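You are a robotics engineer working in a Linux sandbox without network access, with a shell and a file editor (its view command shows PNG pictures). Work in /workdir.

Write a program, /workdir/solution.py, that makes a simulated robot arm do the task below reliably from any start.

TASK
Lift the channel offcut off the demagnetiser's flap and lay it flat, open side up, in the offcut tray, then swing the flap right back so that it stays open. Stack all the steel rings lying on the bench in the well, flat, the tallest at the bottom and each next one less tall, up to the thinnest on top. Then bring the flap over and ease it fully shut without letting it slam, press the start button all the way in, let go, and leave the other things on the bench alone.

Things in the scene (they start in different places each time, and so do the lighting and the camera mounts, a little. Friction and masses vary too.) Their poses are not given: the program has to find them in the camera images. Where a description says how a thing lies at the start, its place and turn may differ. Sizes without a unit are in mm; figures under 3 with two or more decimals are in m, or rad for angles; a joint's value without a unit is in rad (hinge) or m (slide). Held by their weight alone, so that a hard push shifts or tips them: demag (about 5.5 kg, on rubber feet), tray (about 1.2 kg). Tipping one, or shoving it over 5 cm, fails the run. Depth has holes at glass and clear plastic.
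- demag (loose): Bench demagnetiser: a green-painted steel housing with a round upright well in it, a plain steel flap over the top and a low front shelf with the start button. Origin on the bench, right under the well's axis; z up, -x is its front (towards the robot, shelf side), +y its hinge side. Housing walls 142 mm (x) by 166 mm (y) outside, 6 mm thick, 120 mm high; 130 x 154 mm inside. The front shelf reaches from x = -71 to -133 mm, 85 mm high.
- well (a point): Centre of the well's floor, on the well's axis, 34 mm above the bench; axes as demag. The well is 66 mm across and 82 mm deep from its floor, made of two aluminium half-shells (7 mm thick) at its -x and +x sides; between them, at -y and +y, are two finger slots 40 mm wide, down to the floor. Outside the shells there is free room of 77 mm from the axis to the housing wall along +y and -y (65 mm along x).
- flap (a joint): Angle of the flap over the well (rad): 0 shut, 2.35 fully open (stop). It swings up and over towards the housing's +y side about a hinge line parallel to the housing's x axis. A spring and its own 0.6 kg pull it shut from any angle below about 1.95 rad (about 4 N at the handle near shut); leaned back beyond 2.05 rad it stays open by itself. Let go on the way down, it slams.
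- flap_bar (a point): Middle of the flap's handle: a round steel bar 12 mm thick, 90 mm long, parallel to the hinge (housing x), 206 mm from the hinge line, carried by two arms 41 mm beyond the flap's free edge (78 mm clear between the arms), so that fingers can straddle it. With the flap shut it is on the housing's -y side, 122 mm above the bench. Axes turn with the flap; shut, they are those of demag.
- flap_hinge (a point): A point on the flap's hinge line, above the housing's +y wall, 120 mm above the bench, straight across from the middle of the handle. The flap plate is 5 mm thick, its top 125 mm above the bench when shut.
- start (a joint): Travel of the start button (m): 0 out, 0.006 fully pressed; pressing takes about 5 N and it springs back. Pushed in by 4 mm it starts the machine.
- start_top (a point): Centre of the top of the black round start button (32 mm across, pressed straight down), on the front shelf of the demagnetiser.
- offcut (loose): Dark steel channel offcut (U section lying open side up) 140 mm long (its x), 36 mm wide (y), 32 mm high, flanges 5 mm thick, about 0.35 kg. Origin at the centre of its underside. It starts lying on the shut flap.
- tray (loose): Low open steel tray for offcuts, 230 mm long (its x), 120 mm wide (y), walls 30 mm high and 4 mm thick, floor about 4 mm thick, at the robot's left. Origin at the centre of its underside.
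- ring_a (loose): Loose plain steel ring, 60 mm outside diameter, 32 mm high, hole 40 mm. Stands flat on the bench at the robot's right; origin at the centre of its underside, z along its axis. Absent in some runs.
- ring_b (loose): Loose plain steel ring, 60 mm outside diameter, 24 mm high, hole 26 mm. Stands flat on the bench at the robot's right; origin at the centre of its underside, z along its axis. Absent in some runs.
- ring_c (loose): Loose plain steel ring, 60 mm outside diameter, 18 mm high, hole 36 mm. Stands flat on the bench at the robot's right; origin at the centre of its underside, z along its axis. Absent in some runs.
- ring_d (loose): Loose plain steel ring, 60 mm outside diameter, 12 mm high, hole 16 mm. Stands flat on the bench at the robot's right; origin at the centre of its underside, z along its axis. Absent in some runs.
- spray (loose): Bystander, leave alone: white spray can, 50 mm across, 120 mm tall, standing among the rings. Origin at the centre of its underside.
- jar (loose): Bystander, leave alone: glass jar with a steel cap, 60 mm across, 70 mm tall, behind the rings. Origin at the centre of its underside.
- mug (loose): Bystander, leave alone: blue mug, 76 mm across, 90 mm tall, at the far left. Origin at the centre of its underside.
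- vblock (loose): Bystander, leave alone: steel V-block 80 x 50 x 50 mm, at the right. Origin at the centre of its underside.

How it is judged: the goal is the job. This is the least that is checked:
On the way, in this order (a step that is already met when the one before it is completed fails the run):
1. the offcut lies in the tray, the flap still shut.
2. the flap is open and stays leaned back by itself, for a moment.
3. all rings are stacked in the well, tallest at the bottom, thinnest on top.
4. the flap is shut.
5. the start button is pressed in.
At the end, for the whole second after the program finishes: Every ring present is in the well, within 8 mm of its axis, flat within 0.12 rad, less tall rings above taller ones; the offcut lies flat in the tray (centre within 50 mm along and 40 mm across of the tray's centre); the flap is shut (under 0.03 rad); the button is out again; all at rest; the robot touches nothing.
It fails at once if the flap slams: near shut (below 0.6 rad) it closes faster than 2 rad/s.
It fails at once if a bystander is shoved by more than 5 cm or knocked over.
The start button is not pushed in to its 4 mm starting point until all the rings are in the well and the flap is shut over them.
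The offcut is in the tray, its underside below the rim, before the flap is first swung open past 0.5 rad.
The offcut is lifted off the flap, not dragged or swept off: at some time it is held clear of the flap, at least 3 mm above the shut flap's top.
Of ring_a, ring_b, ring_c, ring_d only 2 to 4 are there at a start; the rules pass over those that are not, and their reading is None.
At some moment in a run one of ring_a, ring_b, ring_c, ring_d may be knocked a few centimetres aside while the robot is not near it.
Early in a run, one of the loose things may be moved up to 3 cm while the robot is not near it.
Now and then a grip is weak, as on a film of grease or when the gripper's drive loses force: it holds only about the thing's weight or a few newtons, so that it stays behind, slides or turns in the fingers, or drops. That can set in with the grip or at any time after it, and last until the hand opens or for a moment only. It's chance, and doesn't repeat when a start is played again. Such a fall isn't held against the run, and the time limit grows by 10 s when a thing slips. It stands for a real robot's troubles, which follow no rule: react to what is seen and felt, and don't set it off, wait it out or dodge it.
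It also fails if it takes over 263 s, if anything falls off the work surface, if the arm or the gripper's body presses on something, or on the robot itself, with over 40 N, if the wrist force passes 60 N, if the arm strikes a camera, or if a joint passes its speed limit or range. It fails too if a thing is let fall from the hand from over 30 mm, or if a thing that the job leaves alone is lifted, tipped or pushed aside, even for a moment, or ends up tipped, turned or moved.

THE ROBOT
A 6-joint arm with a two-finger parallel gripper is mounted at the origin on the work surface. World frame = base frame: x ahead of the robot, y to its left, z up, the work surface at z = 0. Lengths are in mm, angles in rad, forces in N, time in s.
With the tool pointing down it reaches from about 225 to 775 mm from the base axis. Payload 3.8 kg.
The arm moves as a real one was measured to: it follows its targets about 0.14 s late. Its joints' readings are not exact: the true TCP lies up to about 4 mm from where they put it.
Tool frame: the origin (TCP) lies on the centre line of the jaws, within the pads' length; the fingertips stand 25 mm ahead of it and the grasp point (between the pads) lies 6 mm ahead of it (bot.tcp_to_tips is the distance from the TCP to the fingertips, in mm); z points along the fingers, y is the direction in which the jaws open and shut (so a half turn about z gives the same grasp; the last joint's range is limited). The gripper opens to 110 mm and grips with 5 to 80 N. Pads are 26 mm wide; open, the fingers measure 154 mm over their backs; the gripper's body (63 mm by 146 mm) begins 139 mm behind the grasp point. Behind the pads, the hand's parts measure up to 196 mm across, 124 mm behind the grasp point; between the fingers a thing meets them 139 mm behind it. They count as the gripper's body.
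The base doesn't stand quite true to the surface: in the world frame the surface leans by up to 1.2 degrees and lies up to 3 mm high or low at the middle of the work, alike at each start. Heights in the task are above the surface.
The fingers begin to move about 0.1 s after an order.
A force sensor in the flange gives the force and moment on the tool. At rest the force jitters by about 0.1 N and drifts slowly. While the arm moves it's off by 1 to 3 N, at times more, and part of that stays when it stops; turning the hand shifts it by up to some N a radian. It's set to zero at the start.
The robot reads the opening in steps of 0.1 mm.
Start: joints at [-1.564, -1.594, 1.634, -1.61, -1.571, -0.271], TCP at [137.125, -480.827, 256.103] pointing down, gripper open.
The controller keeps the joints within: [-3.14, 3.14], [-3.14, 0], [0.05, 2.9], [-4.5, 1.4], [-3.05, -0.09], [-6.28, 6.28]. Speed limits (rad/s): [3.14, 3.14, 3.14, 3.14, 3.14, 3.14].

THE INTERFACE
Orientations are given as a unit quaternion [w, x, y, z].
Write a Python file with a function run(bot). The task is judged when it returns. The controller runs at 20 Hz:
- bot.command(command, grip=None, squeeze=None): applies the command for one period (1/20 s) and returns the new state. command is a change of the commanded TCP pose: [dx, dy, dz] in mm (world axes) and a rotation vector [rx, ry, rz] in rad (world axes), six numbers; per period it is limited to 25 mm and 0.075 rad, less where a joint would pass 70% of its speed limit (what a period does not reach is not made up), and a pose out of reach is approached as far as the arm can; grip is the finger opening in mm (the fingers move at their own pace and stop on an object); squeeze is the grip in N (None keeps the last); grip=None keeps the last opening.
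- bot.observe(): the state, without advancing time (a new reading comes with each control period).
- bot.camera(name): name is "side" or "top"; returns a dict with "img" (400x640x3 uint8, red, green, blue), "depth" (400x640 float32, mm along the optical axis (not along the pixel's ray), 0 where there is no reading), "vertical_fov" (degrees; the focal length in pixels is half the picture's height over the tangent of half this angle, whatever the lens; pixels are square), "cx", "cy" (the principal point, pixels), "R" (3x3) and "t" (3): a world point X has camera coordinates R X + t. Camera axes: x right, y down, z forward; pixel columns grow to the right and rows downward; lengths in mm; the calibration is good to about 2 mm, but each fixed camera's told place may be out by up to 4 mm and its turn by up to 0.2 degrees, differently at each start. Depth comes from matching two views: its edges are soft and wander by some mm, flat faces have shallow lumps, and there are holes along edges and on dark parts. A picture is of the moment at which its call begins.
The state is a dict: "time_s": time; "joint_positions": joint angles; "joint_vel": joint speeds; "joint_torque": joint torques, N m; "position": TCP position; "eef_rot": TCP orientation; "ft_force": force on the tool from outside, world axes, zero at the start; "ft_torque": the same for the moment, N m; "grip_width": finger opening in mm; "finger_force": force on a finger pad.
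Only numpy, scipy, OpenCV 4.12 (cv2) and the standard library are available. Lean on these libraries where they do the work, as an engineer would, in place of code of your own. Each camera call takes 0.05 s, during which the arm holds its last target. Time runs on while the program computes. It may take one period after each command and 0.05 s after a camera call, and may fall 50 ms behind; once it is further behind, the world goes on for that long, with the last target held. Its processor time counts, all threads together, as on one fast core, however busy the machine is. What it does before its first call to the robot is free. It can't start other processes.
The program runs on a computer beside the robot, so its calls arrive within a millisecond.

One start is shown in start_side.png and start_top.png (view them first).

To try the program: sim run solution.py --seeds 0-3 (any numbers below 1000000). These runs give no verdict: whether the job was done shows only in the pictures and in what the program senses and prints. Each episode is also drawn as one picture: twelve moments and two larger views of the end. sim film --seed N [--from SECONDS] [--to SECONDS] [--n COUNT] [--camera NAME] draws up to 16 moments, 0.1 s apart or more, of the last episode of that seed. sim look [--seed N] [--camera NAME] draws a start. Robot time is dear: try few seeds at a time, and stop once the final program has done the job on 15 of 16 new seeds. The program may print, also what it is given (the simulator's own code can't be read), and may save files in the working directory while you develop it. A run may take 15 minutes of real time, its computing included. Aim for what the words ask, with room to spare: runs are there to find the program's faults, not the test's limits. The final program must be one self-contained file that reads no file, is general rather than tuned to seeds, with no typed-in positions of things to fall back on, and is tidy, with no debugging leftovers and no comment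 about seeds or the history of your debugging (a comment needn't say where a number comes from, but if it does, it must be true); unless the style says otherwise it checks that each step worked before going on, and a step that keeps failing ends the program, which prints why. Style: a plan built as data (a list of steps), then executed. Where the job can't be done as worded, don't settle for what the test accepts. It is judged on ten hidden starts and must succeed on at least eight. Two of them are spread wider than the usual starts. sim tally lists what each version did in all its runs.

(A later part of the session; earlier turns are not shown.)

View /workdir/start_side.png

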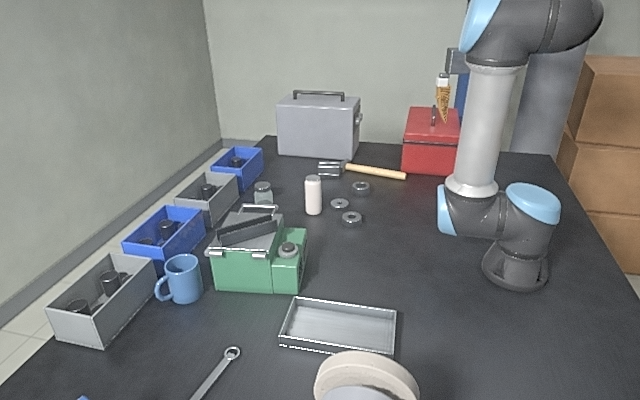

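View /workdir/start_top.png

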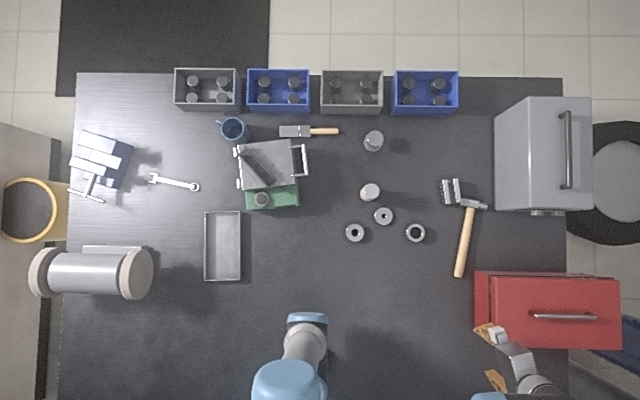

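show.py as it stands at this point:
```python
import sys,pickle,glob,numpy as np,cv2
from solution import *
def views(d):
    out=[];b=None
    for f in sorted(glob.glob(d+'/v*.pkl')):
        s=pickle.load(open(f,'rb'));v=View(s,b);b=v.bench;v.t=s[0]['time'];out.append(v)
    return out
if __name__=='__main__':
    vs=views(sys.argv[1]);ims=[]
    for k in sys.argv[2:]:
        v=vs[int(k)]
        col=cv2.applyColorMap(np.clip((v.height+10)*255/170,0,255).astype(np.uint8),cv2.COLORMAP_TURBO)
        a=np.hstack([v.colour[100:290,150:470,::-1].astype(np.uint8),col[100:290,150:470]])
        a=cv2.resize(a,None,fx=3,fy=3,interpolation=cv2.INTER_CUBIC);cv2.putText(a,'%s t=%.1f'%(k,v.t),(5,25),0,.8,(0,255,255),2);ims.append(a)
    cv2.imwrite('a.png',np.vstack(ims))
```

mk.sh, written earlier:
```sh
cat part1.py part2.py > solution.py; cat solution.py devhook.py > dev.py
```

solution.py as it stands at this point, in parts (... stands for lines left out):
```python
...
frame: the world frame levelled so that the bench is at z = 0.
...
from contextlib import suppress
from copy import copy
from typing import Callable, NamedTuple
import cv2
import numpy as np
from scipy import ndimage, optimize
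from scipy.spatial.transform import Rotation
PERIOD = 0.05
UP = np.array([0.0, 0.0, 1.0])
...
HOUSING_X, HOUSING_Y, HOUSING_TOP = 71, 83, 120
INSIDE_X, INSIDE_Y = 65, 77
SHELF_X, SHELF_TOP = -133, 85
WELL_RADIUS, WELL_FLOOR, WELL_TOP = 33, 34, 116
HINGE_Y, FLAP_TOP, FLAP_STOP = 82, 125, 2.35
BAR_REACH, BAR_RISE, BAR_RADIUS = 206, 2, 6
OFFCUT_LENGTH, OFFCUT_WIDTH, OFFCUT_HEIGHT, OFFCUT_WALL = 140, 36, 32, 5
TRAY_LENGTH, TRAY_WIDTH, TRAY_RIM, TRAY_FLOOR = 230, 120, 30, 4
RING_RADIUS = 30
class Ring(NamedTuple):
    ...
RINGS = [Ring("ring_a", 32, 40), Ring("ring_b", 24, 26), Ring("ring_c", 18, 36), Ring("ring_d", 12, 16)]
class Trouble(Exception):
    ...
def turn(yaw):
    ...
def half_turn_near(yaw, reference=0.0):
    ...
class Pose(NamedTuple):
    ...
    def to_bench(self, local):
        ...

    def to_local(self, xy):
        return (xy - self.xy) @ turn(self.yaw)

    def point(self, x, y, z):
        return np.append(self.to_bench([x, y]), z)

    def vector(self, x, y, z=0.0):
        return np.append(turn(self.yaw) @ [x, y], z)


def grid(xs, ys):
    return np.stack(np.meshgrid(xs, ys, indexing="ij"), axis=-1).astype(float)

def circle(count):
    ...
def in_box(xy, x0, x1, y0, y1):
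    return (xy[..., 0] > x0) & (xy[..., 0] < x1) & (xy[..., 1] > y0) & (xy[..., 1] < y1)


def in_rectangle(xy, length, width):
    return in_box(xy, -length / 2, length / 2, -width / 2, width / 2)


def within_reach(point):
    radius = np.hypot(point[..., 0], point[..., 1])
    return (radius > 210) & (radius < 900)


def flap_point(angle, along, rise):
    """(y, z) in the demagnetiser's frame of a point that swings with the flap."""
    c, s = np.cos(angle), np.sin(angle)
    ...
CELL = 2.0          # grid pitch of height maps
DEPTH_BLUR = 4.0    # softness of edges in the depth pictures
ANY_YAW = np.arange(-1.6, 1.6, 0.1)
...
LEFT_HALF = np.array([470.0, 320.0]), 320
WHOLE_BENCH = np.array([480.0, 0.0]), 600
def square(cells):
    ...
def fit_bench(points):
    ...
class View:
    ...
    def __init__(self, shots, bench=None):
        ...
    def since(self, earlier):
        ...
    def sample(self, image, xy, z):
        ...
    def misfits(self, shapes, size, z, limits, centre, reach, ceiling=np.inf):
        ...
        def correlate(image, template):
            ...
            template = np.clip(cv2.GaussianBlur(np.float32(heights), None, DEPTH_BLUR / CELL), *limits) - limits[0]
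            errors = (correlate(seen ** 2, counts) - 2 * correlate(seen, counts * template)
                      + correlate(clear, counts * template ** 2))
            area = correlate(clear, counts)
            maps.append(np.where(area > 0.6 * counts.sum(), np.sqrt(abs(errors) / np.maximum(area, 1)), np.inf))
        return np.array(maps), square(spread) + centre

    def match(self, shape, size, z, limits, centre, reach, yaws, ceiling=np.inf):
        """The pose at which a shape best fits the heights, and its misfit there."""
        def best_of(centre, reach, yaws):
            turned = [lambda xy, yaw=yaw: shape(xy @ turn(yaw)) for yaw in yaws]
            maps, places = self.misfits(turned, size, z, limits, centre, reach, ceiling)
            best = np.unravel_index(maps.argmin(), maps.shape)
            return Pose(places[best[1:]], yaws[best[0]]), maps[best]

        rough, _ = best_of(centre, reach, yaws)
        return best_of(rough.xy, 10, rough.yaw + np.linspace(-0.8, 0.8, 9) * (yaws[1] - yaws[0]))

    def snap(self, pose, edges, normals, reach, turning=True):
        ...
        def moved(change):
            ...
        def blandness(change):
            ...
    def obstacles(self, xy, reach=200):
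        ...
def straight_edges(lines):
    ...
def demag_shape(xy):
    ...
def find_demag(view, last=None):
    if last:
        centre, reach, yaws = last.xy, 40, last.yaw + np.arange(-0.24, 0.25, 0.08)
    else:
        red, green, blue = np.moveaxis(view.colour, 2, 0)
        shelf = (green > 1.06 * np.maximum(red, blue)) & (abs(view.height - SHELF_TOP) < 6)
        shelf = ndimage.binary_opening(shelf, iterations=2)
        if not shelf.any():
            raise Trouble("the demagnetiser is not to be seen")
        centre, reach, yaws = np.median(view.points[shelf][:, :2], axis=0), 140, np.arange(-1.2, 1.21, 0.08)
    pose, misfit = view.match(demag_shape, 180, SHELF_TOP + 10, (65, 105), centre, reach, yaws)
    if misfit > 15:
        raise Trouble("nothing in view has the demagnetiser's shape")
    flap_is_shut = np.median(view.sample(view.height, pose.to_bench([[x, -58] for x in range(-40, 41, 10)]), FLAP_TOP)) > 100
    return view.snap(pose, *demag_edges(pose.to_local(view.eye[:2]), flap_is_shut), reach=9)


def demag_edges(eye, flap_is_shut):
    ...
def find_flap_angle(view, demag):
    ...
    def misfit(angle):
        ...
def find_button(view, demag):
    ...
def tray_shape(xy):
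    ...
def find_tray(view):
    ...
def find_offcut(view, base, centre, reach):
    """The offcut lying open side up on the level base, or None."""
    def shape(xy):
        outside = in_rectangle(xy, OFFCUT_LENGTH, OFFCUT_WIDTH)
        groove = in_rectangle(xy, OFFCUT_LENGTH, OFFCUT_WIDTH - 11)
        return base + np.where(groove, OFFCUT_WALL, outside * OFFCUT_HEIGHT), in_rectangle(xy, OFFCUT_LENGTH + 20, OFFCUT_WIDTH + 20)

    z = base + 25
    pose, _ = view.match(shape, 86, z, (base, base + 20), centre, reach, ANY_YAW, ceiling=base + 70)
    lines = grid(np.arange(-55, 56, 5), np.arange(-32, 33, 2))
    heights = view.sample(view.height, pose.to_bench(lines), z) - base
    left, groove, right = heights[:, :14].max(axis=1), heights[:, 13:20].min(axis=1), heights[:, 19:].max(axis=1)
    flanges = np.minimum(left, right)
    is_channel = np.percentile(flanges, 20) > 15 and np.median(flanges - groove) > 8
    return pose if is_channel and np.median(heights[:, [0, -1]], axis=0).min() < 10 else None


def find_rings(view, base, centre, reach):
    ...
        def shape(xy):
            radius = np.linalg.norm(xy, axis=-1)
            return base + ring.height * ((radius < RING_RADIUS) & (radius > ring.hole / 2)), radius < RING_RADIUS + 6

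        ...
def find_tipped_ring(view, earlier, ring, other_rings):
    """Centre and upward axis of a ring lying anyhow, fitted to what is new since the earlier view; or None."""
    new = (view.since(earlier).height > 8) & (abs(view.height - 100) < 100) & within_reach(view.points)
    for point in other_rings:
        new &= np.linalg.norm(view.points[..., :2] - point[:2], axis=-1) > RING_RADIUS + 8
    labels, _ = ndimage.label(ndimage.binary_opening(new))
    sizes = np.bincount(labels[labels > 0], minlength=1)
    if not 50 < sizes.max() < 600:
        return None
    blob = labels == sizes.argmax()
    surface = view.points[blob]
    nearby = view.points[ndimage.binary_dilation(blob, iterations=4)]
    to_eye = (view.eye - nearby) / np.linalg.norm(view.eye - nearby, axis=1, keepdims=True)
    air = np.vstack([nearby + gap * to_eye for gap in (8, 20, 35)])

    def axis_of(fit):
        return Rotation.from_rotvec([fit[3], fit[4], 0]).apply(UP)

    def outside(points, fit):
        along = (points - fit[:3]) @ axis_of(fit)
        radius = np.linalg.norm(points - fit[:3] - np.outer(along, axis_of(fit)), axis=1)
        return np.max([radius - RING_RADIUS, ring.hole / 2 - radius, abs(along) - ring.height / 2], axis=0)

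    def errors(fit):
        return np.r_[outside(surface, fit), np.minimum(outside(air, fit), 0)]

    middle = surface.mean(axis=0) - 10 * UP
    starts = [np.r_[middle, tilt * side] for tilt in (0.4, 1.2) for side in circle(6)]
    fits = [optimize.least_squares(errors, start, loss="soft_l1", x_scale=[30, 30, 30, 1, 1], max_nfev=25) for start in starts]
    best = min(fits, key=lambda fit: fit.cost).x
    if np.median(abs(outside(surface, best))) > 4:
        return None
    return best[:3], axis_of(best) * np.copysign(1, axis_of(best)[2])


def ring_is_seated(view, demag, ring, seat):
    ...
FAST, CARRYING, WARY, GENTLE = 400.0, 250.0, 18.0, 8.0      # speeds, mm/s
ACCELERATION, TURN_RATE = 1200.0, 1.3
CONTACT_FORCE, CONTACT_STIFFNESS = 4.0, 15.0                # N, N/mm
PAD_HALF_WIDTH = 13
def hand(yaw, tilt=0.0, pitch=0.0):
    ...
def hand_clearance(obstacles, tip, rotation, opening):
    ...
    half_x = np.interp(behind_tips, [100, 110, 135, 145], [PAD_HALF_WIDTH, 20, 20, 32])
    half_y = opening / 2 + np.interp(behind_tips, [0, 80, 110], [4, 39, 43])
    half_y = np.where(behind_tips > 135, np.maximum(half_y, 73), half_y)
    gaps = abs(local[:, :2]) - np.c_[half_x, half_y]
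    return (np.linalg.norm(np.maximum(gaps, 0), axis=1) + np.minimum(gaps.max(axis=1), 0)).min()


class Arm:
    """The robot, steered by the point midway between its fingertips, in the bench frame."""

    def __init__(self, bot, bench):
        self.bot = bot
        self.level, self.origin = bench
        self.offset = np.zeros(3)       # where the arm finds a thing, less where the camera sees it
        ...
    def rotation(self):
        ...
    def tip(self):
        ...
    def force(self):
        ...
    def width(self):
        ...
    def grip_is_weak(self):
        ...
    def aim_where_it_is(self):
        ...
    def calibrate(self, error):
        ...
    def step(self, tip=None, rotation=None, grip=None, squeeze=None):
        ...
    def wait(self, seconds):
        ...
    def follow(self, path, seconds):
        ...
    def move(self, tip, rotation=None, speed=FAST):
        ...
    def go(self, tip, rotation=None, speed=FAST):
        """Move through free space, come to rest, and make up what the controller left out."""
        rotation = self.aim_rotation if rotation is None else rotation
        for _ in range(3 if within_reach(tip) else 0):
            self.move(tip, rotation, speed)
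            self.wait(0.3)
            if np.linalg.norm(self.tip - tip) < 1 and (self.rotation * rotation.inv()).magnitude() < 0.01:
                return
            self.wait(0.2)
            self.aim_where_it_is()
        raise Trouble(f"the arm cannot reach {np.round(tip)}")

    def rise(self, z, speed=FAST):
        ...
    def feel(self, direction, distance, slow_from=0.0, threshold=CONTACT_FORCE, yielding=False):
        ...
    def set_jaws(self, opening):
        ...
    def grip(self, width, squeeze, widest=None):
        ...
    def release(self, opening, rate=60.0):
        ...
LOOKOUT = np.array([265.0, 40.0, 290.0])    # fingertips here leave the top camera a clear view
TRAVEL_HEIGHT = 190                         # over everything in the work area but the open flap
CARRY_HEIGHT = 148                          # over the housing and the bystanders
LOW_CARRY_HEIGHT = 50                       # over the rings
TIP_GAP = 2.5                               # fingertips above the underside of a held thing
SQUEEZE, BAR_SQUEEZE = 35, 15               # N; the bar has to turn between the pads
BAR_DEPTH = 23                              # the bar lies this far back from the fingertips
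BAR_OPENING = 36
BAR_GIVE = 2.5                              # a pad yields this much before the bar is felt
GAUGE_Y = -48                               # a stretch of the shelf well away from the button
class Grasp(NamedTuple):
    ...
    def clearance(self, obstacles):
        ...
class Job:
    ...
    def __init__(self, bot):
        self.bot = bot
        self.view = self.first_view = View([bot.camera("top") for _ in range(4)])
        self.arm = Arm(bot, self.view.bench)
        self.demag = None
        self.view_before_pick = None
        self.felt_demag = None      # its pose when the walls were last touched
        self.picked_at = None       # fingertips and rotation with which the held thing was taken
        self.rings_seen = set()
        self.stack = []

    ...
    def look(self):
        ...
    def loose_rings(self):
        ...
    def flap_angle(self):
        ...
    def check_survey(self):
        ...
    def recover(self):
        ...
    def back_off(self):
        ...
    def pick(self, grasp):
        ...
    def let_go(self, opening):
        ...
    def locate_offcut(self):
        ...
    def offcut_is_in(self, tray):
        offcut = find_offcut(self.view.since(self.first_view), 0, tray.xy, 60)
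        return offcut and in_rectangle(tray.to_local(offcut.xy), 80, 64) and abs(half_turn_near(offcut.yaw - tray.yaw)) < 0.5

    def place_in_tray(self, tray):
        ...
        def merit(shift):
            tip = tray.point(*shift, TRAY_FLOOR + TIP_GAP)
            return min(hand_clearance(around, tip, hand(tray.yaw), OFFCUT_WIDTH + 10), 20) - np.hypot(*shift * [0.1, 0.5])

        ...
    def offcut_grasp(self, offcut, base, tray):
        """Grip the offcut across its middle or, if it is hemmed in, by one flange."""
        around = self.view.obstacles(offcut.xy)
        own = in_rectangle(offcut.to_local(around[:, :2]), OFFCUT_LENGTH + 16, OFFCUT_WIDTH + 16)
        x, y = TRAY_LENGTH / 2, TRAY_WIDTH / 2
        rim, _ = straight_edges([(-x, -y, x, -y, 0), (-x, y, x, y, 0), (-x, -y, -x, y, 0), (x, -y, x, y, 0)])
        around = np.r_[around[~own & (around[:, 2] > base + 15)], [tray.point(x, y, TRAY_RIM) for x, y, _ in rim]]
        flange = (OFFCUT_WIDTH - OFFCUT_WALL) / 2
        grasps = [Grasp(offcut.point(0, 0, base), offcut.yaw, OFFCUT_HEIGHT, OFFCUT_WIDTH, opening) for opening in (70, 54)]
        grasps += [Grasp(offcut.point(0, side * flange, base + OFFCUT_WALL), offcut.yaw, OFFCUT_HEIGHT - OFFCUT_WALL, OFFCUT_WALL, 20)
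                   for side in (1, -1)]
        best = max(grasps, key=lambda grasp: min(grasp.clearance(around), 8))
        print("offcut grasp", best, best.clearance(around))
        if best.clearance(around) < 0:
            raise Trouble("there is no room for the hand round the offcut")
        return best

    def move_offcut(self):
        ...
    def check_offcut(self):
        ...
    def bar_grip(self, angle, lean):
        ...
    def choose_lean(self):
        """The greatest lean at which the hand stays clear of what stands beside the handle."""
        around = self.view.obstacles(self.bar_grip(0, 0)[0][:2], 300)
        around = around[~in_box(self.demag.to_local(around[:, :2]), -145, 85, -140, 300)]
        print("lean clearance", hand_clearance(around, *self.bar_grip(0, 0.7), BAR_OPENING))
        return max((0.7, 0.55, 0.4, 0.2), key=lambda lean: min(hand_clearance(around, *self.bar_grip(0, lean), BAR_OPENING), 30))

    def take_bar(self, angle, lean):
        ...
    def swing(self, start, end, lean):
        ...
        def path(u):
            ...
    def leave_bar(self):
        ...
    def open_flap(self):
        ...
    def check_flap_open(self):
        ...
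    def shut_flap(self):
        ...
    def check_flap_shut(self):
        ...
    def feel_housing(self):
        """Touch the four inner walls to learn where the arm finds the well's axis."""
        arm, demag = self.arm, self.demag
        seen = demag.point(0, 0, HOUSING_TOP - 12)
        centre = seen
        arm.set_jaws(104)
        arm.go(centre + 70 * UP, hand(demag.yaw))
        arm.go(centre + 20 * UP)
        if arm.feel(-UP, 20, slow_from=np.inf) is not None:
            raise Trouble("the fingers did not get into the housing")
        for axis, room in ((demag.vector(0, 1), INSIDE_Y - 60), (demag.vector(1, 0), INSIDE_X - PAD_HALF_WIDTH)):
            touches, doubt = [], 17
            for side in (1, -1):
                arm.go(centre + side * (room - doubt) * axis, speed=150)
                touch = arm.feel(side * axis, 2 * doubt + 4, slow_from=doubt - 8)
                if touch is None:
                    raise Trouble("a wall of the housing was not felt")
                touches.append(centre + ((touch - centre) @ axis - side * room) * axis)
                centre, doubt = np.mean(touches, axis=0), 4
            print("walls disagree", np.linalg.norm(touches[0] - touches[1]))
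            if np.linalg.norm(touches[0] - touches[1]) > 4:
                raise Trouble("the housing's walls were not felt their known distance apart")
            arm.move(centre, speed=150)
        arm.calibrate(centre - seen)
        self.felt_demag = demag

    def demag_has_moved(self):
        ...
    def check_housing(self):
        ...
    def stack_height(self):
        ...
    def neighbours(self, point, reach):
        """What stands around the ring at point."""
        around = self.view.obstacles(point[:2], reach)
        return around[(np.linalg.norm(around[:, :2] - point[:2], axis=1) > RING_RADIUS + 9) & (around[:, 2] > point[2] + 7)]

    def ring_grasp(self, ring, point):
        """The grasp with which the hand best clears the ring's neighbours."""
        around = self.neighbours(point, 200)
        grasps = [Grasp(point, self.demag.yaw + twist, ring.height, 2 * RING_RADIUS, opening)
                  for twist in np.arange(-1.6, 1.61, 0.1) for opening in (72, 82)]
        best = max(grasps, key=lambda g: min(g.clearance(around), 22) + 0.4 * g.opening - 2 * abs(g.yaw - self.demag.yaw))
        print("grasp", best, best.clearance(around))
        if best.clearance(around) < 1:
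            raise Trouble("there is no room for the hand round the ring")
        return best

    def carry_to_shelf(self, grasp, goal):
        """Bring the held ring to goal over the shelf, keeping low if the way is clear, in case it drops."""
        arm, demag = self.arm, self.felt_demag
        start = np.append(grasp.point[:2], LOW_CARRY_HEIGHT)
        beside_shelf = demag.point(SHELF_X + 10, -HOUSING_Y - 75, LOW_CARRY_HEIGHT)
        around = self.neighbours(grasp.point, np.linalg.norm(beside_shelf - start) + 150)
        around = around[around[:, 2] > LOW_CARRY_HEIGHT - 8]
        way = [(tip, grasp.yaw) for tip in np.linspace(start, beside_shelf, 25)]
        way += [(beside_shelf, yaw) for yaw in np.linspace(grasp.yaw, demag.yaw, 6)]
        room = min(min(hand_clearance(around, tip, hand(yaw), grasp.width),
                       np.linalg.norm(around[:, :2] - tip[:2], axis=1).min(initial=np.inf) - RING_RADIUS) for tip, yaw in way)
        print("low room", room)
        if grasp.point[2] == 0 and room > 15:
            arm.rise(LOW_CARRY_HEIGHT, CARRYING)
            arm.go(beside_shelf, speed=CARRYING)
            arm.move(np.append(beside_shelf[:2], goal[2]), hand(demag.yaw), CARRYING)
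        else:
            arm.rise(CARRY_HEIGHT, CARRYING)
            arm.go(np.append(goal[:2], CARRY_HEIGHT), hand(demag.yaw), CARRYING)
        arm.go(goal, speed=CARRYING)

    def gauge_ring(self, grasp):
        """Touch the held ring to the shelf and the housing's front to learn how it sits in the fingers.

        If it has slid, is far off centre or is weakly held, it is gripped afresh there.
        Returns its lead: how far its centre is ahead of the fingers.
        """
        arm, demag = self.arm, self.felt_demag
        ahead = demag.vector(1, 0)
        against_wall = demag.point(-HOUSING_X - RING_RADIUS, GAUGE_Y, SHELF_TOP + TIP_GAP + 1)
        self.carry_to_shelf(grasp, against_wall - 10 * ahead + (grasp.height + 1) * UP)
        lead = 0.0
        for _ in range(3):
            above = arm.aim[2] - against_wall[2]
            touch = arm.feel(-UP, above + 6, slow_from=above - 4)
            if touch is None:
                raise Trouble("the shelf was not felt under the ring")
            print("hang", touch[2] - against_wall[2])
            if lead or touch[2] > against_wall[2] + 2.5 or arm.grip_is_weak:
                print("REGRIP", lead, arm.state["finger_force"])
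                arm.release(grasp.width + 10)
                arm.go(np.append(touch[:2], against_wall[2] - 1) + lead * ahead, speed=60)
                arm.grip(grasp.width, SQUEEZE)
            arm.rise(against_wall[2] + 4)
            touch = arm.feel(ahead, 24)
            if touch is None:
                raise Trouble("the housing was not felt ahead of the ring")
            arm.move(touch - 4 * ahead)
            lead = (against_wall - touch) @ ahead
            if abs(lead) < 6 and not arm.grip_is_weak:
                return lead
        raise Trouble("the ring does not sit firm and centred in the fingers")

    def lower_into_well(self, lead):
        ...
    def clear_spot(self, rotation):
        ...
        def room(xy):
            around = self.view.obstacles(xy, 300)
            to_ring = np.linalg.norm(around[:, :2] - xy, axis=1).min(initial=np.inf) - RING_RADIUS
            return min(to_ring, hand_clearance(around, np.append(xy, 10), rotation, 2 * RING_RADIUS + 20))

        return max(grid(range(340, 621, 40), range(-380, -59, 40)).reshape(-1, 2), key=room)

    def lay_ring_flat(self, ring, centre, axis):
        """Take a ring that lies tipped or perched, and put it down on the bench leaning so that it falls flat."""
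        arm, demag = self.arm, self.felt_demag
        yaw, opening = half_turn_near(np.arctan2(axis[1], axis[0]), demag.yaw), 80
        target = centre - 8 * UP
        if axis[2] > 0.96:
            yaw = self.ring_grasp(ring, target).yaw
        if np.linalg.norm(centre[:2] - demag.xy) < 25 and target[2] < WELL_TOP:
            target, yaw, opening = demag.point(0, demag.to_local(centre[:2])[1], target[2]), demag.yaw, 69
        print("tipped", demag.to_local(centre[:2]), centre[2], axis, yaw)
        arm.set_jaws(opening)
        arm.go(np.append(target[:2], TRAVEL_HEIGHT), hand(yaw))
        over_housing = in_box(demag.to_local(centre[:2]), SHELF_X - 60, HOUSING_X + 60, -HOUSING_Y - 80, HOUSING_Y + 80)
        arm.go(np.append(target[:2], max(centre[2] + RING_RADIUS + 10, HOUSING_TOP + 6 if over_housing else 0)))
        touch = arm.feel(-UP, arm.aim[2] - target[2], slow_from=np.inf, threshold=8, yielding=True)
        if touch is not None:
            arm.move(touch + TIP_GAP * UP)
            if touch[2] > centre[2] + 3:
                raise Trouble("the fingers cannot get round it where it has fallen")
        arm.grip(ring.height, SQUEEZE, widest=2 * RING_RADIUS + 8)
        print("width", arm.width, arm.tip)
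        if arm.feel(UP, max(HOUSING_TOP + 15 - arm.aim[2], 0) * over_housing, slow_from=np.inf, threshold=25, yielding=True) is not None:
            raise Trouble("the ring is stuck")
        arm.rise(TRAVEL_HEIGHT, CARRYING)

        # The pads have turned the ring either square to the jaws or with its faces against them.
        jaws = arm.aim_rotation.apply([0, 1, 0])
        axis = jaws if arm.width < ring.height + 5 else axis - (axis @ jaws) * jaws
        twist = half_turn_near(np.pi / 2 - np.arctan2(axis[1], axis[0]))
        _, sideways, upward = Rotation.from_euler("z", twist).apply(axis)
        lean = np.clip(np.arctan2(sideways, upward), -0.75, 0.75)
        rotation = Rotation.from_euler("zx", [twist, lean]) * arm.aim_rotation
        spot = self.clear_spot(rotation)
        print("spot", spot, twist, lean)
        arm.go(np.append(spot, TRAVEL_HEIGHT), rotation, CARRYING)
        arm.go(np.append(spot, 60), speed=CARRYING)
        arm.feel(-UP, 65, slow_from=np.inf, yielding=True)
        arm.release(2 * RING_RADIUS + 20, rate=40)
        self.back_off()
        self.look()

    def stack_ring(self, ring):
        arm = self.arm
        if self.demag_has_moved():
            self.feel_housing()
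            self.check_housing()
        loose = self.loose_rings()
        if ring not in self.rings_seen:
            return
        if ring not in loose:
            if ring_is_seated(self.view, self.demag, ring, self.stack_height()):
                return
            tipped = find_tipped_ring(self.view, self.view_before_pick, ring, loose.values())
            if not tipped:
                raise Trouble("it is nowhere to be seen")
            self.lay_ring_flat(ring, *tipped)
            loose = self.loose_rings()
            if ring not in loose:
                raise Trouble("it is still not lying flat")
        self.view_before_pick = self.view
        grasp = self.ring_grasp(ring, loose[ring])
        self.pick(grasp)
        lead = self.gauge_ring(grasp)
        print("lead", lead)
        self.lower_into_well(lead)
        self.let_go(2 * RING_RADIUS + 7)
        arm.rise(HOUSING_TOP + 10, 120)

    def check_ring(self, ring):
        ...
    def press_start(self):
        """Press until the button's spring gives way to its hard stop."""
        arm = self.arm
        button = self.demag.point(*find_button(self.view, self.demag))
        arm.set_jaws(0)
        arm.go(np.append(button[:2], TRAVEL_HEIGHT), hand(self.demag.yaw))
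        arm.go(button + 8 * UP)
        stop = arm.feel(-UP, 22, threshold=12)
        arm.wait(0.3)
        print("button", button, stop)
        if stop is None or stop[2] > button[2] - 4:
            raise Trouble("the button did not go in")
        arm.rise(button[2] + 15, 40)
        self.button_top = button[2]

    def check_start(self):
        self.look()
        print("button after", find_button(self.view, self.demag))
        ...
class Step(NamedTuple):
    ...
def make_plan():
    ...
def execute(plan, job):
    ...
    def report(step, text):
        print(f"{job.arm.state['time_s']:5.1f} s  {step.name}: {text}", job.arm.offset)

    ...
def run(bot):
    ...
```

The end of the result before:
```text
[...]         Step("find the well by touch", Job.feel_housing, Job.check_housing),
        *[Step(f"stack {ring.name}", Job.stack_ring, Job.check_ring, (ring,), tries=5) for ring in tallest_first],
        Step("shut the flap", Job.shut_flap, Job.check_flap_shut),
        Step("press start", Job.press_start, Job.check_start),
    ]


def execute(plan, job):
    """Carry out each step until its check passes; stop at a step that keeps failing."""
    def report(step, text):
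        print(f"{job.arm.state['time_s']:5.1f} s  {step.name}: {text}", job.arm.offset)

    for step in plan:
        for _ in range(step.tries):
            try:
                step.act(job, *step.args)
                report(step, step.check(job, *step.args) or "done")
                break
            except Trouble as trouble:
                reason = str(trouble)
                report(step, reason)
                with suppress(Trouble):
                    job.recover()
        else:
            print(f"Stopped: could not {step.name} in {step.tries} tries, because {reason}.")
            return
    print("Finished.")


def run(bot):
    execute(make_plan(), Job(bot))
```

```bash
cd /workdir; cat > moved.py <<'E'
from show import *
np.set_printoptions(precision=0,suppress=True,linewidth=250)
for r in sys.argv[1:]:
    vs=views('data/run_'+r)
    v=vs[1];p=v.points
    print(r,'tallest left/right',[round(np.percentile(v.height[m],99.9)) for m in ((p[...,1]>480)&(p[...,1]<900)&(p[...,0]>100)&(p[...,0]<850),(p[...,1]<-450)&(p[...,1]>-900)&(p[...,0]>0)&(p[...,0]<850))])
    for a,b in zip(vs[:4],vs[1:5]):
        m=ndimage.binary_opening((b.height-a.height>8)&(b.height<200)&(a.height>-10)&within_reach(b.points),iterations=2)
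        l,n=ndimage.label(m)
        print('   %.0f-%.0f'%(a.t,b.t),[np.median(b.points[l==k],axis=0) for k in range(1,n+1) if (l==k).sum()>25])
E
python3 moved.py 473168109 598694293 603574327 623492985 810362489 771787501 33470911 117517456 400390644 91038355 641282137 | sed 's/array//g'
```

```text
473168109 tallest left/right [205, 259]
   0-3 []
   3-21 [([485., 395.,  24.]), ([481., 367.,  23.])]
   21-39 [([562., 154., 159.])]
   39-56 [([ 415., -210.,   22.])]
598694293 tallest left/right [205, 257]
   0-3 []
   3-23 [([518., 465.,  23.]), ([504., 436.,  23.])]
   23-42 [([604., 218., 158.]), ([587., -38.,  10.])]
   42-59 []
603574327 tallest left/right [204, 257]
   0-3 []
   3-21 [([543., 337.,  23.]), ([544., 307.,  24.])]
   21-41 [([528., 264., 160.])]
   41-55 [([541.,  -8.,  16.])]
623492985 tallest left/right [206, 258]
   0-3 []
   3-21 [([560., 423.,  24.]), ([545., 394.,  24.])]
   21-41 [([543., 325., 159.]), ([ 476., -323.,   16.])]
   41-56 []
810362489 tallest left/right [206, 259]
   0-3 []
   3-22 [([411., 454.,  23.]), ([410., 424.,  23.])]
   22-42 [([622., 275., 158.]), ([ 319., -631.,   71.])]
   42-58 []
771787501 tallest left/right [205, 257]
   0-3 []
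   3-22 [([554., 325.,  24.]), ([505., 358.,  23.]), ([485., 329.,  25.]), ([ 321., -641.,   90.])]
   22-42 [([509., 293., 160.])]
   42-59 [([ 513., -106.,   11.])]
33470911 tallest left/right [205, 257]
   0-3 []
   3-23 [([422., 466.,  24.]), ([426., 437.,  22.]), ([ 485., -152.,   23.]), ([ 463., -119.,   23.]), ([ 448., -153.,   22.])]
   23-43 [([601., 308., 159.])]
   43-59 []
117517456 tallest left/right [205, 257]
   0-3 []
   3-22 [([463., 290.,  23.]), ([402., 263.,  23.]), ([385., 294.,  25.])]
   22-41 [([557., 200., 158.]), ([ 429., -420.,   21.])]
   41-57 [([ 323., -604.,   78.]), ([ 324., -639.,  100.])]
400390644 tallest left/right [206, 258]
   0-3 []
   3-22 [([376., 280.,  23.]), ([389., 251.,  23.]), ([ 427., -350.,   16.]), ([ 432., -317.,   16.])]
   22-41 [([524., 163., 160.])]
   41-57 []
91038355 tallest left/right [206, 258]
   0-3 []
   3-23 [([360., 344.,  23.]), ([349., 314.,  23.])]
   23-43 [([635., 221., 159.]), ([ 325., -153.,   10.])]
   43-59 []
641282137 tallest left/right [205, 257]
   0-3 []
   3-23 [([ 653., -127.,   23.]), ([400., 346.,  23.]), ([390., 319.,  23.])]
   23-42 [([609., 213., 159.])]
   42-58 []
```

```bash
cd /workdir; python3 - <<'E'
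import re
s=open('solution.py').read()
keep=('Stopped:','Finished.','job.arm.state')
s='\n'.join(l for l in s.split('\n') if not (re.match(r'\s*(if DEBUG: )?print\(',l) and not any(k in l for k in keep)) and l!='DEBUG=False')
def rep(a,b):
    global s
    assert s.count(a)==1,(s.count(a),a)
    s=s.replace(a,b)
rep(', job.arm.offset)',')')
rep('''        stop = arm.feel(-UP, 22, threshold=12)
        arm.wait(0.3)
        if stop is None or stop[2] > button[2] - 4:
            raise Trouble("the button did not go in")
        arm.rise(button[2] + 15, 40)
        self.button_top = button[2]

    def check_start(self):
        self.look()
        if find_button(self.view, self.demag)[2] < self.button_top - 3:
''','''        spring = arm.feel(-UP, 18, threshold=2.5)
        stop = None if spring is None else arm.feel(-UP, 14, threshold=10)
        arm.wait(0.3)
        arm.rise(button[2] + 15, 40)
        if stop is None or spring[2] - stop[2] < 2 or button[2] - stop[2] < 3:
            raise Trouble("the button was not felt to go in")

    def check_start(self):
        top = find_button(self.view, self.demag)[2]
        self.look()
        if find_button(self.view, self.demag)[2] < top - 3:
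''')
rep("against_wall - 10 * ahead","against_wall - 12 * ahead")
rep("touch = arm.feel(ahead, 24)","touch = arm.feel(ahead, 26, slow_from=4)")
rep('''    flap_is_shut = np.median(view.sample(view.height, pose.to_bench([[x, -58] for x in range(-40, 41, 10)]), FLAP_TOP)) > 100
''','''    beside_well = pose.to_bench([[x, -58] for x in range(-40, 41, 10)])
    flap_is_shut = np.median(view.sample(view.height, beside_well, FLAP_TOP)) > 100
''')
rep('''        return base + np.where(groove, OFFCUT_WALL, outside * OFFCUT_HEIGHT), in_rectangle(xy, OFFCUT_LENGTH + 20, OFFCUT_WIDTH + 20)
''','''        surround = in_rectangle(xy, OFFCUT_LENGTH + 20, OFFCUT_WIDTH + 20)
        return base + np.where(groove, OFFCUT_WALL, outside * OFFCUT_HEIGHT), surround
''')
rep('''    lines = grid(np.arange(-55, 56, 5), np.arange(-32, 33, 2))
    heights = view.sample(view.height, pose.to_bench(lines), z) - base
''','''    cross_sections = grid(np.arange(-55, 56, 5), np.arange(-32, 33, 2))
    heights = view.sample(view.height, pose.to_bench(cross_sections), z) - base
''')
rep('''            return base + ring.height * ((radius < RING_RADIUS) & (radius > ring.hole / 2)), radius < RING_RADIUS + 6
''','''            solid = (radius < RING_RADIUS) & (radius > ring.hole / 2)
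            return base + ring.height * solid, radius < RING_RADIUS + 6
''')
rep('''    fits = [optimize.least_squares(errors, start, loss="soft_l1", x_scale=[30, 30, 30, 1, 1], max_nfev=25) for start in starts]
''','''    fits = [optimize.least_squares(errors, start, loss="soft_l1", x_scale=[30, 30, 30, 1, 1], max_nfev=25)
            for start in starts]
''')
rep('''        return offcut and in_rectangle(tray.to_local(offcut.xy), 80, 64) and abs(half_turn_near(offcut.yaw - tray.yaw)) < 0.5
''','''        return (offcut and in_rectangle(tray.to_local(offcut.xy), 90, 72)
                and abs(half_turn_near(offcut.yaw - tray.yaw)) < 0.5)
''')
rep('''            return min(hand_clearance(around, tip, hand(tray.yaw), OFFCUT_WIDTH + 10), 20) - np.hypot(*shift * [0.1, 0.5])
''','''            room = hand_clearance(around, tip, hand(tray.yaw), OFFCUT_WIDTH + 10)
            return min(room, 20) - np.linalg.norm(shift * [0.1, 0.5])
''')
rep('''        grasps = [Grasp(offcut.point(0, 0, base), offcut.yaw, OFFCUT_HEIGHT, OFFCUT_WIDTH, opening) for opening in (70, 54)]
        grasps += [Grasp(offcut.point(0, side * flange, base + OFFCUT_WALL), offcut.yaw, OFFCUT_HEIGHT - OFFCUT_WALL, OFFCUT_WALL, 20)
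                   for side in (1, -1)]
''','''        grasps = [Grasp(offcut.point(0, 0, base), offcut.yaw, OFFCUT_HEIGHT, OFFCUT_WIDTH, opening)
                  for opening in (70, 54)]
        grasps += [Grasp(offcut.point(0, side * flange, base + OFFCUT_WALL), offcut.yaw,
                         OFFCUT_HEIGHT - OFFCUT_WALL, OFFCUT_WALL, opening=20) for side in (1, -1)]
''')
rep('''        return max((0.7, 0.55, 0.4, 0.2), key=lambda lean: min(hand_clearance(around, *self.bar_grip(0, lean), BAR_OPENING), 30))
''','''        return max((0.7, 0.55, 0.4, 0.2),
                   key=lambda lean: min(hand_clearance(around, *self.bar_grip(0, lean), BAR_OPENING), 30))
''')
rep('''        for axis, room in ((demag.vector(0, 1), INSIDE_Y - 60), (demag.vector(1, 0), INSIDE_X - PAD_HALF_WIDTH)):
''','''        half_span = arm.width / 2 + 8       # over the fingers' backs, where they pass the rim
        rooms = (demag.vector(0, 1), INSIDE_Y - half_span), (demag.vector(1, 0), INSIDE_X - PAD_HALF_WIDTH)
        for axis, room in rooms:
''')
rep('''        return around[(np.linalg.norm(around[:, :2] - point[:2], axis=1) > RING_RADIUS + 9) & (around[:, 2] > point[2] + 7)]
''','''        apart = np.linalg.norm(around[:, :2] - point[:2], axis=1) > RING_RADIUS + 9
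        return around[apart & (around[:, 2] > point[2] + 7)]
''')
rep('''        best = max(grasps, key=lambda g: min(g.clearance(around), 22) + 0.4 * g.opening - 2 * abs(g.yaw - self.demag.yaw))
''','''        best = max(grasps, key=lambda grasp: (min(grasp.clearance(around), 22) + 0.4 * grasp.opening
                                              - 2 * abs(grasp.yaw - self.demag.yaw)))
''')
rep('''        room = min(min(hand_clearance(around, tip, hand(yaw), grasp.width),
                       np.linalg.norm(around[:, :2] - tip[:2], axis=1).min(initial=np.inf) - RING_RADIUS) for tip, yaw in way)
''','''        room = min(room_with_ring(around, tip, hand(yaw), grasp.width) for tip, yaw in way)
''')
rep('''            around = self.view.obstacles(xy, 300)
            to_ring = np.linalg.norm(around[:, :2] - xy, axis=1).min(initial=np.inf) - RING_RADIUS
            return min(to_ring, hand_clearance(around, np.append(xy, 10), rotation, 2 * RING_RADIUS + 20))
''','''            return room_with_ring(self.view.obstacles(xy, 300), np.append(xy, 10), rotation, 2 * RING_RADIUS + 20)
''')
rep('''class Arm:''','''def room_with_ring(obstacles, tip, rotation, opening):
    """Like hand_clearance, with a ring between the fingertips."""
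    to_ring = np.linalg.norm(obstacles[:, :2] - tip[:2], axis=1).min(initial=np.inf) - RING_RADIUS
    return min(to_ring, hand_clearance(obstacles, tip, rotation, opening))


class Arm:''')
a=s.index('    def lay_ring_flat');b=s.index('    def stack_ring')
s=s[:a]+'''    def lift_tipped_ring(self, ring, centre, axis):
        """Grip a ring that lies tipped or perched across its level diameter, or through the slots, and lift it."""
        arm, demag = self.arm, self.felt_demag
        local = demag.to_local(centre[:2])
        target = centre - 8 * UP
        if np.linalg.norm(local) < 25 and target[2] < WELL_TOP:
            target, yaw, opening = demag.point(0, local[1], target[2]), demag.yaw, 69
        elif axis[2] > 0.96:
            yaw, opening = self.ring_grasp(ring, target).yaw, 80
        else:
            yaw, opening = half_turn_near(np.arctan2(axis[1], axis[0]), demag.yaw), 80
        by_housing = in_box(local, SHELF_X - 60, HOUSING_X + 60, -HOUSING_Y - 80, HOUSING_Y + 80)
        clear = max(centre[2] + RING_RADIUS + 10, HOUSING_TOP + 10 if by_housing else 0)
        arm.set_jaws(opening)
        arm.go(np.append(target[:2], TRAVEL_HEIGHT), hand(yaw))
        arm.go(np.append(target[:2], clear))
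        touch = arm.feel(-UP, clear - target[2], slow_from=np.inf, threshold=8, yielding=True)
        if touch is not None:
            arm.move(touch + TIP_GAP * UP)
            if touch[2] > centre[2] + 3:
                raise Trouble("the fingers cannot get round it where it has fallen")
        arm.grip(ring.height, SQUEEZE, widest=2 * RING_RADIUS + 8)
        if arm.feel(UP, clear - arm.aim[2], slow_from=np.inf, threshold=25, yielding=True) is not None:
            raise Trouble("the ring is stuck")
        arm.rise(TRAVEL_HEIGHT, CARRYING)

    def lay_ring_flat(self, ring, axis):
        """Put the held, tipped ring down on the bench with the hand leaning so that the ring settles flat."""
        arm = self.arm
        jaws = arm.aim_rotation.apply([0, 1, 0])
        held_by_faces = arm.width < ring.height + 5
        axis = jaws if held_by_faces else axis - (axis @ jaws) * jaws
        twist = half_turn_near(np.pi / 2 - np.arctan2(axis[1], axis[0]))
        _, sideways, upward = Rotation.from_euler("z", twist).apply(axis)
        lean = np.clip(np.arctan2(sideways, upward), -0.75, 0.75)
        rotation = Rotation.from_euler("zx", [twist, lean]) * arm.aim_rotation
        spot = self.clear_spot(rotation)
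        arm.go(np.append(spot, TRAVEL_HEIGHT), rotation, CARRYING)
        arm.go(np.append(spot, 60), speed=CARRYING)
        arm.feel(-UP, 65, slow_from=np.inf, yielding=True)
        arm.release(2 * RING_RADIUS + 20, rate=40)
        self.back_off()

'''+s[b:]
rep('''            self.lay_ring_flat(ring, *tipped)
''','''            centre, axis = tipped
            self.lift_tipped_ring(ring, centre, axis)
            self.lay_ring_flat(ring, axis)
            self.look()
''')
rep('''        self.view_before_pick = None
''','''        self.view_before_pick = None    # to tell by comparison where a dropped ring went
''')
rep("self.felt_demag = None      # its pose when the walls were last touched","self.felt_demag = None          # the demagnetiser's pose when its walls were last touched")
rep("self.picked_at = None       # fingertips","self.picked_at = None           # fingertips")
rep("def match(self, shape, size, z, limits, centre, reach, yaws, ceiling=np.inf):\n        \"\"\"The pose at which a shape best fits the heights, and its misfit there.","def match(self, shape, size, z, limits, centre, reach, yaws, ceiling=np.inf):\n        \"\"\"The pose at which a shape best fits the heights, searched coarsely then finely; and its misfit.")
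rep('''    def vector(self, x, y, z=0.0):
        return np.append(turn(self.yaw) @ [x, y], z)''','''    def vector(self, x, y):
        return np.append(turn(self.yaw) @ [x, y], 0)''')
rep('''        seen = demag.point(0, 0, HOUSING_TOP - 12)
        centre = seen
''','''        centre = seen = demag.point(0, 0, HOUSING_TOP - 12)
''')
rep('''def within_reach(point):
''','''def within_reach(point):
    """A generous bound, to rule out places that are plainly off the work area."""
''')
rep('''    def stack_ring(self, ring):
''','''    def stack_ring(self, ring):
        """Bring the ring from wherever it now is onto the stack; one that was never seen is passed over."""
''')
rep('''        for _ in range(3 if within_reach(tip) else 0):
''','''        if not within_reach(tip):
            raise Trouble(f"{np.round(tip)} is outside the work area")
        for _ in range(3):
''')
s=re.sub(r'\n{4,}','\n\n\n',s)
open('solution.py','w').write(s)
print([ (i+1,len(l)) for i,l in enumerate(s.split('\n')) if len(l)>120], len(s.split('\n')))
E
rm mk.sh; mkdir -p old; mv part?.py old/; grep -n 'print\|DEBUG' solution.py; sed -n 335,660p solution.py
```

```text
[] 1149
1128:        print(f"{job.arm.state['time_s']:5.1f} s  {step.name}: {text}")
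1142:            print(f"Stopped: could not {step.name} in {step.tries} tries, because {reason}.")
1144:    print("Finished.")

def find_rings(view, base, centre, reach):
    """Where each ring that lies flat on the level base is, by ring."""
    maps = []
    for ring in RINGS:
        def shape(xy):
            radius = np.linalg.norm(xy, axis=-1)
            solid = (radius < RING_RADIUS) & (radius > ring.hole / 2)
            return base + ring.height * solid, radius < RING_RADIUS + 6

        top = base + ring.height
        (misfit,), places = view.misfits([shape], 40, top, (base, top + 10), centre, reach, ceiling=top + 9)
        maps.append(misfit)
    best_nearby = ndimage.minimum_filter(np.min(maps, axis=0), size=15)
    spokes = circle(48)
    found = {}
    for ring, misfit in zip(RINGS, maps):
        top = base + ring.height
        rims = np.r_[RING_RADIUS * spokes, ring.hole / 2 * spokes]
        candidates = (misfit <= best_nearby) & (misfit < 0.28 * ring.height)
        for xy in places[candidates][np.argsort(misfit[candidates])]:
            face, around = (view.sample(view.height, xy + radius * spokes, top) - base
                            for radius in ((RING_RADIUS + ring.hole / 2) / 2, RING_RADIUS + 11))
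            if np.percentile(face, 10) > 0.5 * ring.height and np.median(around) < 0.25 * ring.height:
                edges = np.c_[rims, np.full(len(rims), top)]
                found[ring] = view.snap(Pose(xy), edges, np.r_[spokes, spokes], reach=4.5, turning=False).xy
                break
    return found


def find_tipped_ring(view, earlier, ring, other_rings):
    """Centre and upward axis of a ring lying anyhow, fitted to what is new since the earlier view; or None."""
    new = (view.since(earlier).height > 8) & (abs(view.height - 100) < 100) & within_reach(view.points)
    for point in other_rings:
        new &= np.linalg.norm(view.points[..., :2] - point[:2], axis=-1) > RING_RADIUS + 8
    labels, _ = ndimage.label(ndimage.binary_opening(new))
    sizes = np.bincount(labels[labels > 0], minlength=1)
    if not 50 < sizes.max() < 600:
        return None
    blob = labels == sizes.argmax()
    surface = view.points[blob]
    nearby = view.points[ndimage.binary_dilation(blob, iterations=4)]
    to_eye = (view.eye - nearby) / np.linalg.norm(view.eye - nearby, axis=1, keepdims=True)
    air = np.vstack([nearby + gap * to_eye for gap in (8, 20, 35)])

    def axis_of(fit):
        return Rotation.from_rotvec([fit[3], fit[4], 0]).apply(UP)

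    def outside(points, fit):
        along = (points - fit[:3]) @ axis_of(fit)
        radius = np.linalg.norm(points - fit[:3] - np.outer(along, axis_of(fit)), axis=1)
        return np.max([radius - RING_RADIUS, ring.hole / 2 - radius, abs(along) - ring.height / 2], axis=0)

    def errors(fit):
        return np.r_[outside(surface, fit), np.minimum(outside(air, fit), 0)]

    middle = surface.mean(axis=0) - 10 * UP
    starts = [np.r_[middle, tilt * side] for tilt in (0.4, 1.2) for side in circle(6)]
    fits = [optimize.least_squares(errors, start, loss="soft_l1", x_scale=[30, 30, 30, 1, 1], max_nfev=25)
            for start in starts]
    best = min(fits, key=lambda fit: fit.cost).x
    if np.median(abs(outside(surface, best))) > 4:
        return None
    return best[:3], axis_of(best) * np.copysign(1, axis_of(best)[2])


def ring_is_seated(view, demag, ring, seat):
    """Whether the ring's face shows in the well, at the right height, towards each of the two slots."""
    top = seat + ring.height
    spots = grid(np.arange(-10, 11, 2), np.arange(2, RING_RADIUS - 2, 2))
    faces = [np.percentile(view.sample(view.height, demag.to_bench(side * spots), top), 85) for side in (1, -1)]
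    return all(top - 2 - 0.45 * ring.height < face < top + 4 for face in faces)


# ---------------------------------------------------------------- moving and feeling

FAST, CARRYING, WARY, GENTLE = 400.0, 250.0, 18.0, 8.0      # speeds, mm/s
ACCELERATION, TURN_RATE = 1200.0, 1.3
CONTACT_FORCE, CONTACT_STIFFNESS = 4.0, 15.0                # N, N/mm
PAD_HALF_WIDTH = 13


def hand(yaw, tilt=0.0, pitch=0.0):
    """Fingers down, jaws along the y axis turned by yaw; tilt leans the fingers towards y, pitch towards x."""
    return Rotation.from_euler("ZXY", [yaw, np.pi + tilt, pitch])


def hand_clearance(obstacles, tip, rotation, opening):
    """Least sideways distance from the obstacles to the hand."""
    local = rotation.inv().apply(obstacles - tip)
    local = local[local[:, 2] < 3]
    if not len(local):
        return np.inf
    behind_tips = -local[:, 2]
    half_x = np.interp(behind_tips, [100, 110, 135, 145], [PAD_HALF_WIDTH, 20, 20, 32])
    half_y = opening / 2 + np.interp(behind_tips, [0, 80, 110], [4, 39, 43])
    half_y = np.where(behind_tips > 135, np.maximum(half_y, 73), half_y)
    gaps = abs(local[:, :2]) - np.c_[half_x, half_y]
    return (np.linalg.norm(np.maximum(gaps, 0), axis=1) + np.minimum(gaps.max(axis=1), 0)).min()


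def room_with_ring(obstacles, tip, rotation, opening):
    """Like hand_clearance, with a ring between the fingertips."""
    to_ring = np.linalg.norm(obstacles[:, :2] - tip[:2], axis=1).min(initial=np.inf) - RING_RADIUS
    return min(to_ring, hand_clearance(obstacles, tip, rotation, opening))


class Arm:
    """The robot, steered by the point midway between its fingertips, in the bench frame."""

    def __init__(self, bot, bench):
        self.bot = bot
        self.level, self.origin = bench
        self.offset = np.zeros(3)       # where the arm finds a thing, less where the camera sees it
        self.held_width = None          # the opening at which a thing is being held
        self.squeeze = 0
        self.state = bot.observe()
        self.aim_where_it_is()

    @property
    def rotation(self):
        return self.level.inv() * Rotation.from_quat(self.state["eef_rot"], scalar_first=True)

    @property
    def tip(self):
        tcp = self.level.inv().apply(self.state["position"] - self.origin)
        return tcp + self.rotation.apply(self.bot.tcp_to_tips * UP) - self.offset

    @property
    def force(self):
        return self.level.inv().apply(self.state["ft_force"])

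    @property
    def width(self):
        return self.state["grip_width"]

    @property
    def grip_is_weak(self):
        return self.state["finger_force"] < 0.7 * self.squeeze

    def aim_where_it_is(self):
        self.aim, self.aim_rotation = self.tip, self.rotation

    def calibrate(self, error):
        """Take in that a thing was felt this far from where it was seen."""
        self.offset += error
        self.aim = self.aim - error

    def step(self, tip=None, rotation=None, grip=None, squeeze=None):
        """One control period towards a pose; notices when a held thing is lost."""
        tip = self.aim if tip is None else tip
        rotation = self.aim_rotation if rotation is None else rotation
        fingers = self.bot.tcp_to_tips * UP
        shift = tip - rotation.apply(fingers) - (self.aim - self.aim_rotation.apply(fingers))
        twist = (rotation * self.aim_rotation.inv()).as_rotvec()
        self.state = self.bot.command(self.level.apply([shift, twist]).ravel(), grip=grip, squeeze=squeeze)
        self.aim, self.aim_rotation = np.array(tip, float), rotation
        if self.held_width and self.width < max(self.held_width - 7, 1):
            self.held_width = None
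            raise Trouble("it slipped out of the fingers")

    def wait(self, seconds):
        """Hold still; returns the mean force meanwhile."""
        forces = []
        for _ in range(round(seconds / PERIOD)):
            self.step()
            forces.append(self.force)
        return np.mean(forces, axis=0)

    def follow(self, path, seconds):
        """Run through path(0..1), which gives fingertip and rotation, starting and stopping smoothly."""
        for u in np.linspace(0, 1, int(np.ceil(seconds / PERIOD)) + 1)[1:]:
            self.step(*path(u * u * (3 - 2 * u)))

    def move(self, tip, rotation=None, speed=FAST):
        """Go in a straight line."""
        start, start_rotation = self.aim, self.aim_rotation
        shift = tip - start
        twist = np.zeros(3) if rotation is None else (rotation * start_rotation.inv()).as_rotvec()
        distance = np.linalg.norm(shift)
        swing = np.arctan2(tip[1], tip[0]) - np.arctan2(start[1], start[0])
        turning = max(np.linalg.norm(twist), 0.75 * abs(swing - twist[2]), 0.75 * abs(swing))
        seconds = max(1.5 * distance / speed, np.sqrt(6 * distance / ACCELERATION), 1.5 * turning / TURN_RATE, 0.1)
        self.follow(lambda u: (start + u * shift, Rotation.from_rotvec(u * twist) * start_rotation), seconds)

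    def go(self, tip, rotation=None, speed=FAST):
        """Move through free space, come to rest, and make up what the controller left out."""
        rotation = self.aim_rotation if rotation is None else rotation
        if not within_reach(tip):
            raise Trouble(f"{np.round(tip)} is outside the work area")
        for _ in range(3):
            self.move(tip, rotation, speed)
            self.wait(0.3)
            if np.linalg.norm(self.tip - tip) < 1 and (self.rotation * rotation.inv()).magnitude() < 0.01:
                return
            self.wait(0.2)
            self.aim_where_it_is()
        raise Trouble(f"the arm cannot reach {np.round(tip)}")

    def rise(self, z, speed=FAST):
        if self.aim[2] < z:
            self.move(np.append(self.aim[:2], z), speed=speed)

    def feel(self, direction, distance, slow_from=0.0, threshold=CONTACT_FORCE, yielding=False):
        """Advance until something resists; returns the fingertips' place at first touch, or None.

        The pace drops from WARY to GENTLE after slow_from. A yielding hand gives way sideways.
        """
        rest = self.wait(0.2)
        travelled = 0.0
        while travelled < distance:
            stride = PERIOD * (WARY if travelled < slow_from else GENTLE)
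            push = self.force - rest
            sideways = push - (push @ direction) * direction
            size = np.linalg.norm(sideways)
            give = sideways * min(0.06 * (size - 3), 0.5) / size if yielding and size > 3 else 0
            self.step(self.aim + stride * direction + give)
            travelled += stride
            resistance = (rest - self.force) @ direction
            if resistance > threshold:
                touch = self.tip - direction * resistance / CONTACT_STIFFNESS
                self.step(self.aim + ((self.tip - self.aim) @ direction) * direction)
                if (rest - self.force) @ direction > 0.8 * threshold:
                    return touch
        return None

    def set_jaws(self, opening):
        """Order an opening; the fingers get there while the arm moves on."""
        self.held_width = None
        self.step(grip=opening, squeeze=40)

    def grip(self, width, squeeze, widest=None):
        """Close on a thing and check that it is between the pads, which give a little, and firmly held."""
        self.squeeze = squeeze
        for _ in range(3):
            for opening in np.arange(self.width, width - 5, -4):
                self.step(grip=opening, squeeze=squeeze)
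            self.step(grip=0, squeeze=squeeze)
            self.wait(0.45)
            if not max(width - 9, 1.5) < self.width < (widest or width + 1):
                raise Trouble(f"the fingers closed to {self.width:.1f} mm, not {width} mm")
            if not self.grip_is_weak:
                self.held_width = self.width
                return
            self.release(self.width + 8, rate=20)
        raise Trouble("the grip is too weak")

    def release(self, opening, rate=60.0):
        self.held_width = None
        for width in np.arange(self.width, opening, rate * PERIOD):
            self.step(grip=width)
        self.step(grip=opening)
        self.wait(0.25)


# ---------------------------------------------------------------- the steps

LOOKOUT = np.array([265.0, 40.0, 290.0])    # fingertips here leave the top camera a clear view
TRAVEL_HEIGHT = 190                         # over everything in the work area but the open flap
CARRY_HEIGHT = 148                          # over the housing and the bystanders
LOW_CARRY_HEIGHT = 50                       # over the rings
TIP_GAP = 2.5                               # fingertips above the underside of a held thing
SQUEEZE, BAR_SQUEEZE = 35, 15               # N; the bar has to turn between the pads
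BAR_DEPTH = 23                              # the bar lies this far back from the fingertips
BAR_OPENING = 36
BAR_GIVE = 2.5                              # a pad yields this much before the bar is felt
GAUGE_Y = -48                               # a stretch of the shelf well away from the button


class Grasp(NamedTuple):
    point: np.ndarray   # on the surface that the fingertips come down to
    yaw: float
    height: float       # of the thing above that surface
    width: float
    opening: float

    def clearance(self, obstacles):
        return hand_clearance(obstacles, self.point, hand(self.yaw), self.opening)


class Job:
    """What is known of the scene, and the actions and checks that the plan is made of."""

    def __init__(self, bot):
        self.bot = bot
        self.view = self.first_view = View([bot.camera("top") for _ in range(4)])
        self.arm = Arm(bot, self.view.bench)
        self.demag = None
        self.view_before_pick = None    # to tell by comparison where a dropped ring went
        self.felt_demag = None          # the demagnetiser's pose when its walls were last touched
        self.picked_at = None           # fingertips and rotation with which the held thing was taken
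        self.rings_seen = set()
        self.stack = []

    # Looking and recovering

    def look(self):
        """Get the arm out of the way and take in the scene afresh."""
        arm = self.arm
        if np.linalg.norm(arm.aim - LOOKOUT) > 5:
            arm.rise(TRAVEL_HEIGHT)
            arm.go(LOOKOUT, hand(0))
        self.view = View([self.bot.camera("top") for _ in range(4)], self.view.bench)
        self.demag = find_demag(self.view, self.demag)

    def loose_rings(self):
        """Place of the underside of each ring that lies flat on the bench or the shelf."""
        rings = {}
        for base, area in ((0, WHOLE_BENCH), (SHELF_TOP, (self.demag.to_bench([-102, -30]), 50))):
            rings |= {ring: np.append(xy, base) for ring, xy in find_rings(self.view, base, *area).items()}
        self.rings_seen |= set(rings)
        return rings

    def flap_angle(self):
        return find_flap_angle(self.view, self.demag)

    def check_survey(self):
        find_tray(self.view)
        self.locate_offcut()
        self.loose_rings()

    def recover(self):
        """After trouble: put back what is held, get the fingers clear and look again."""
        arm = self.arm
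        if arm.held_width and self.picked_at:
            with suppress(Trouble):
```

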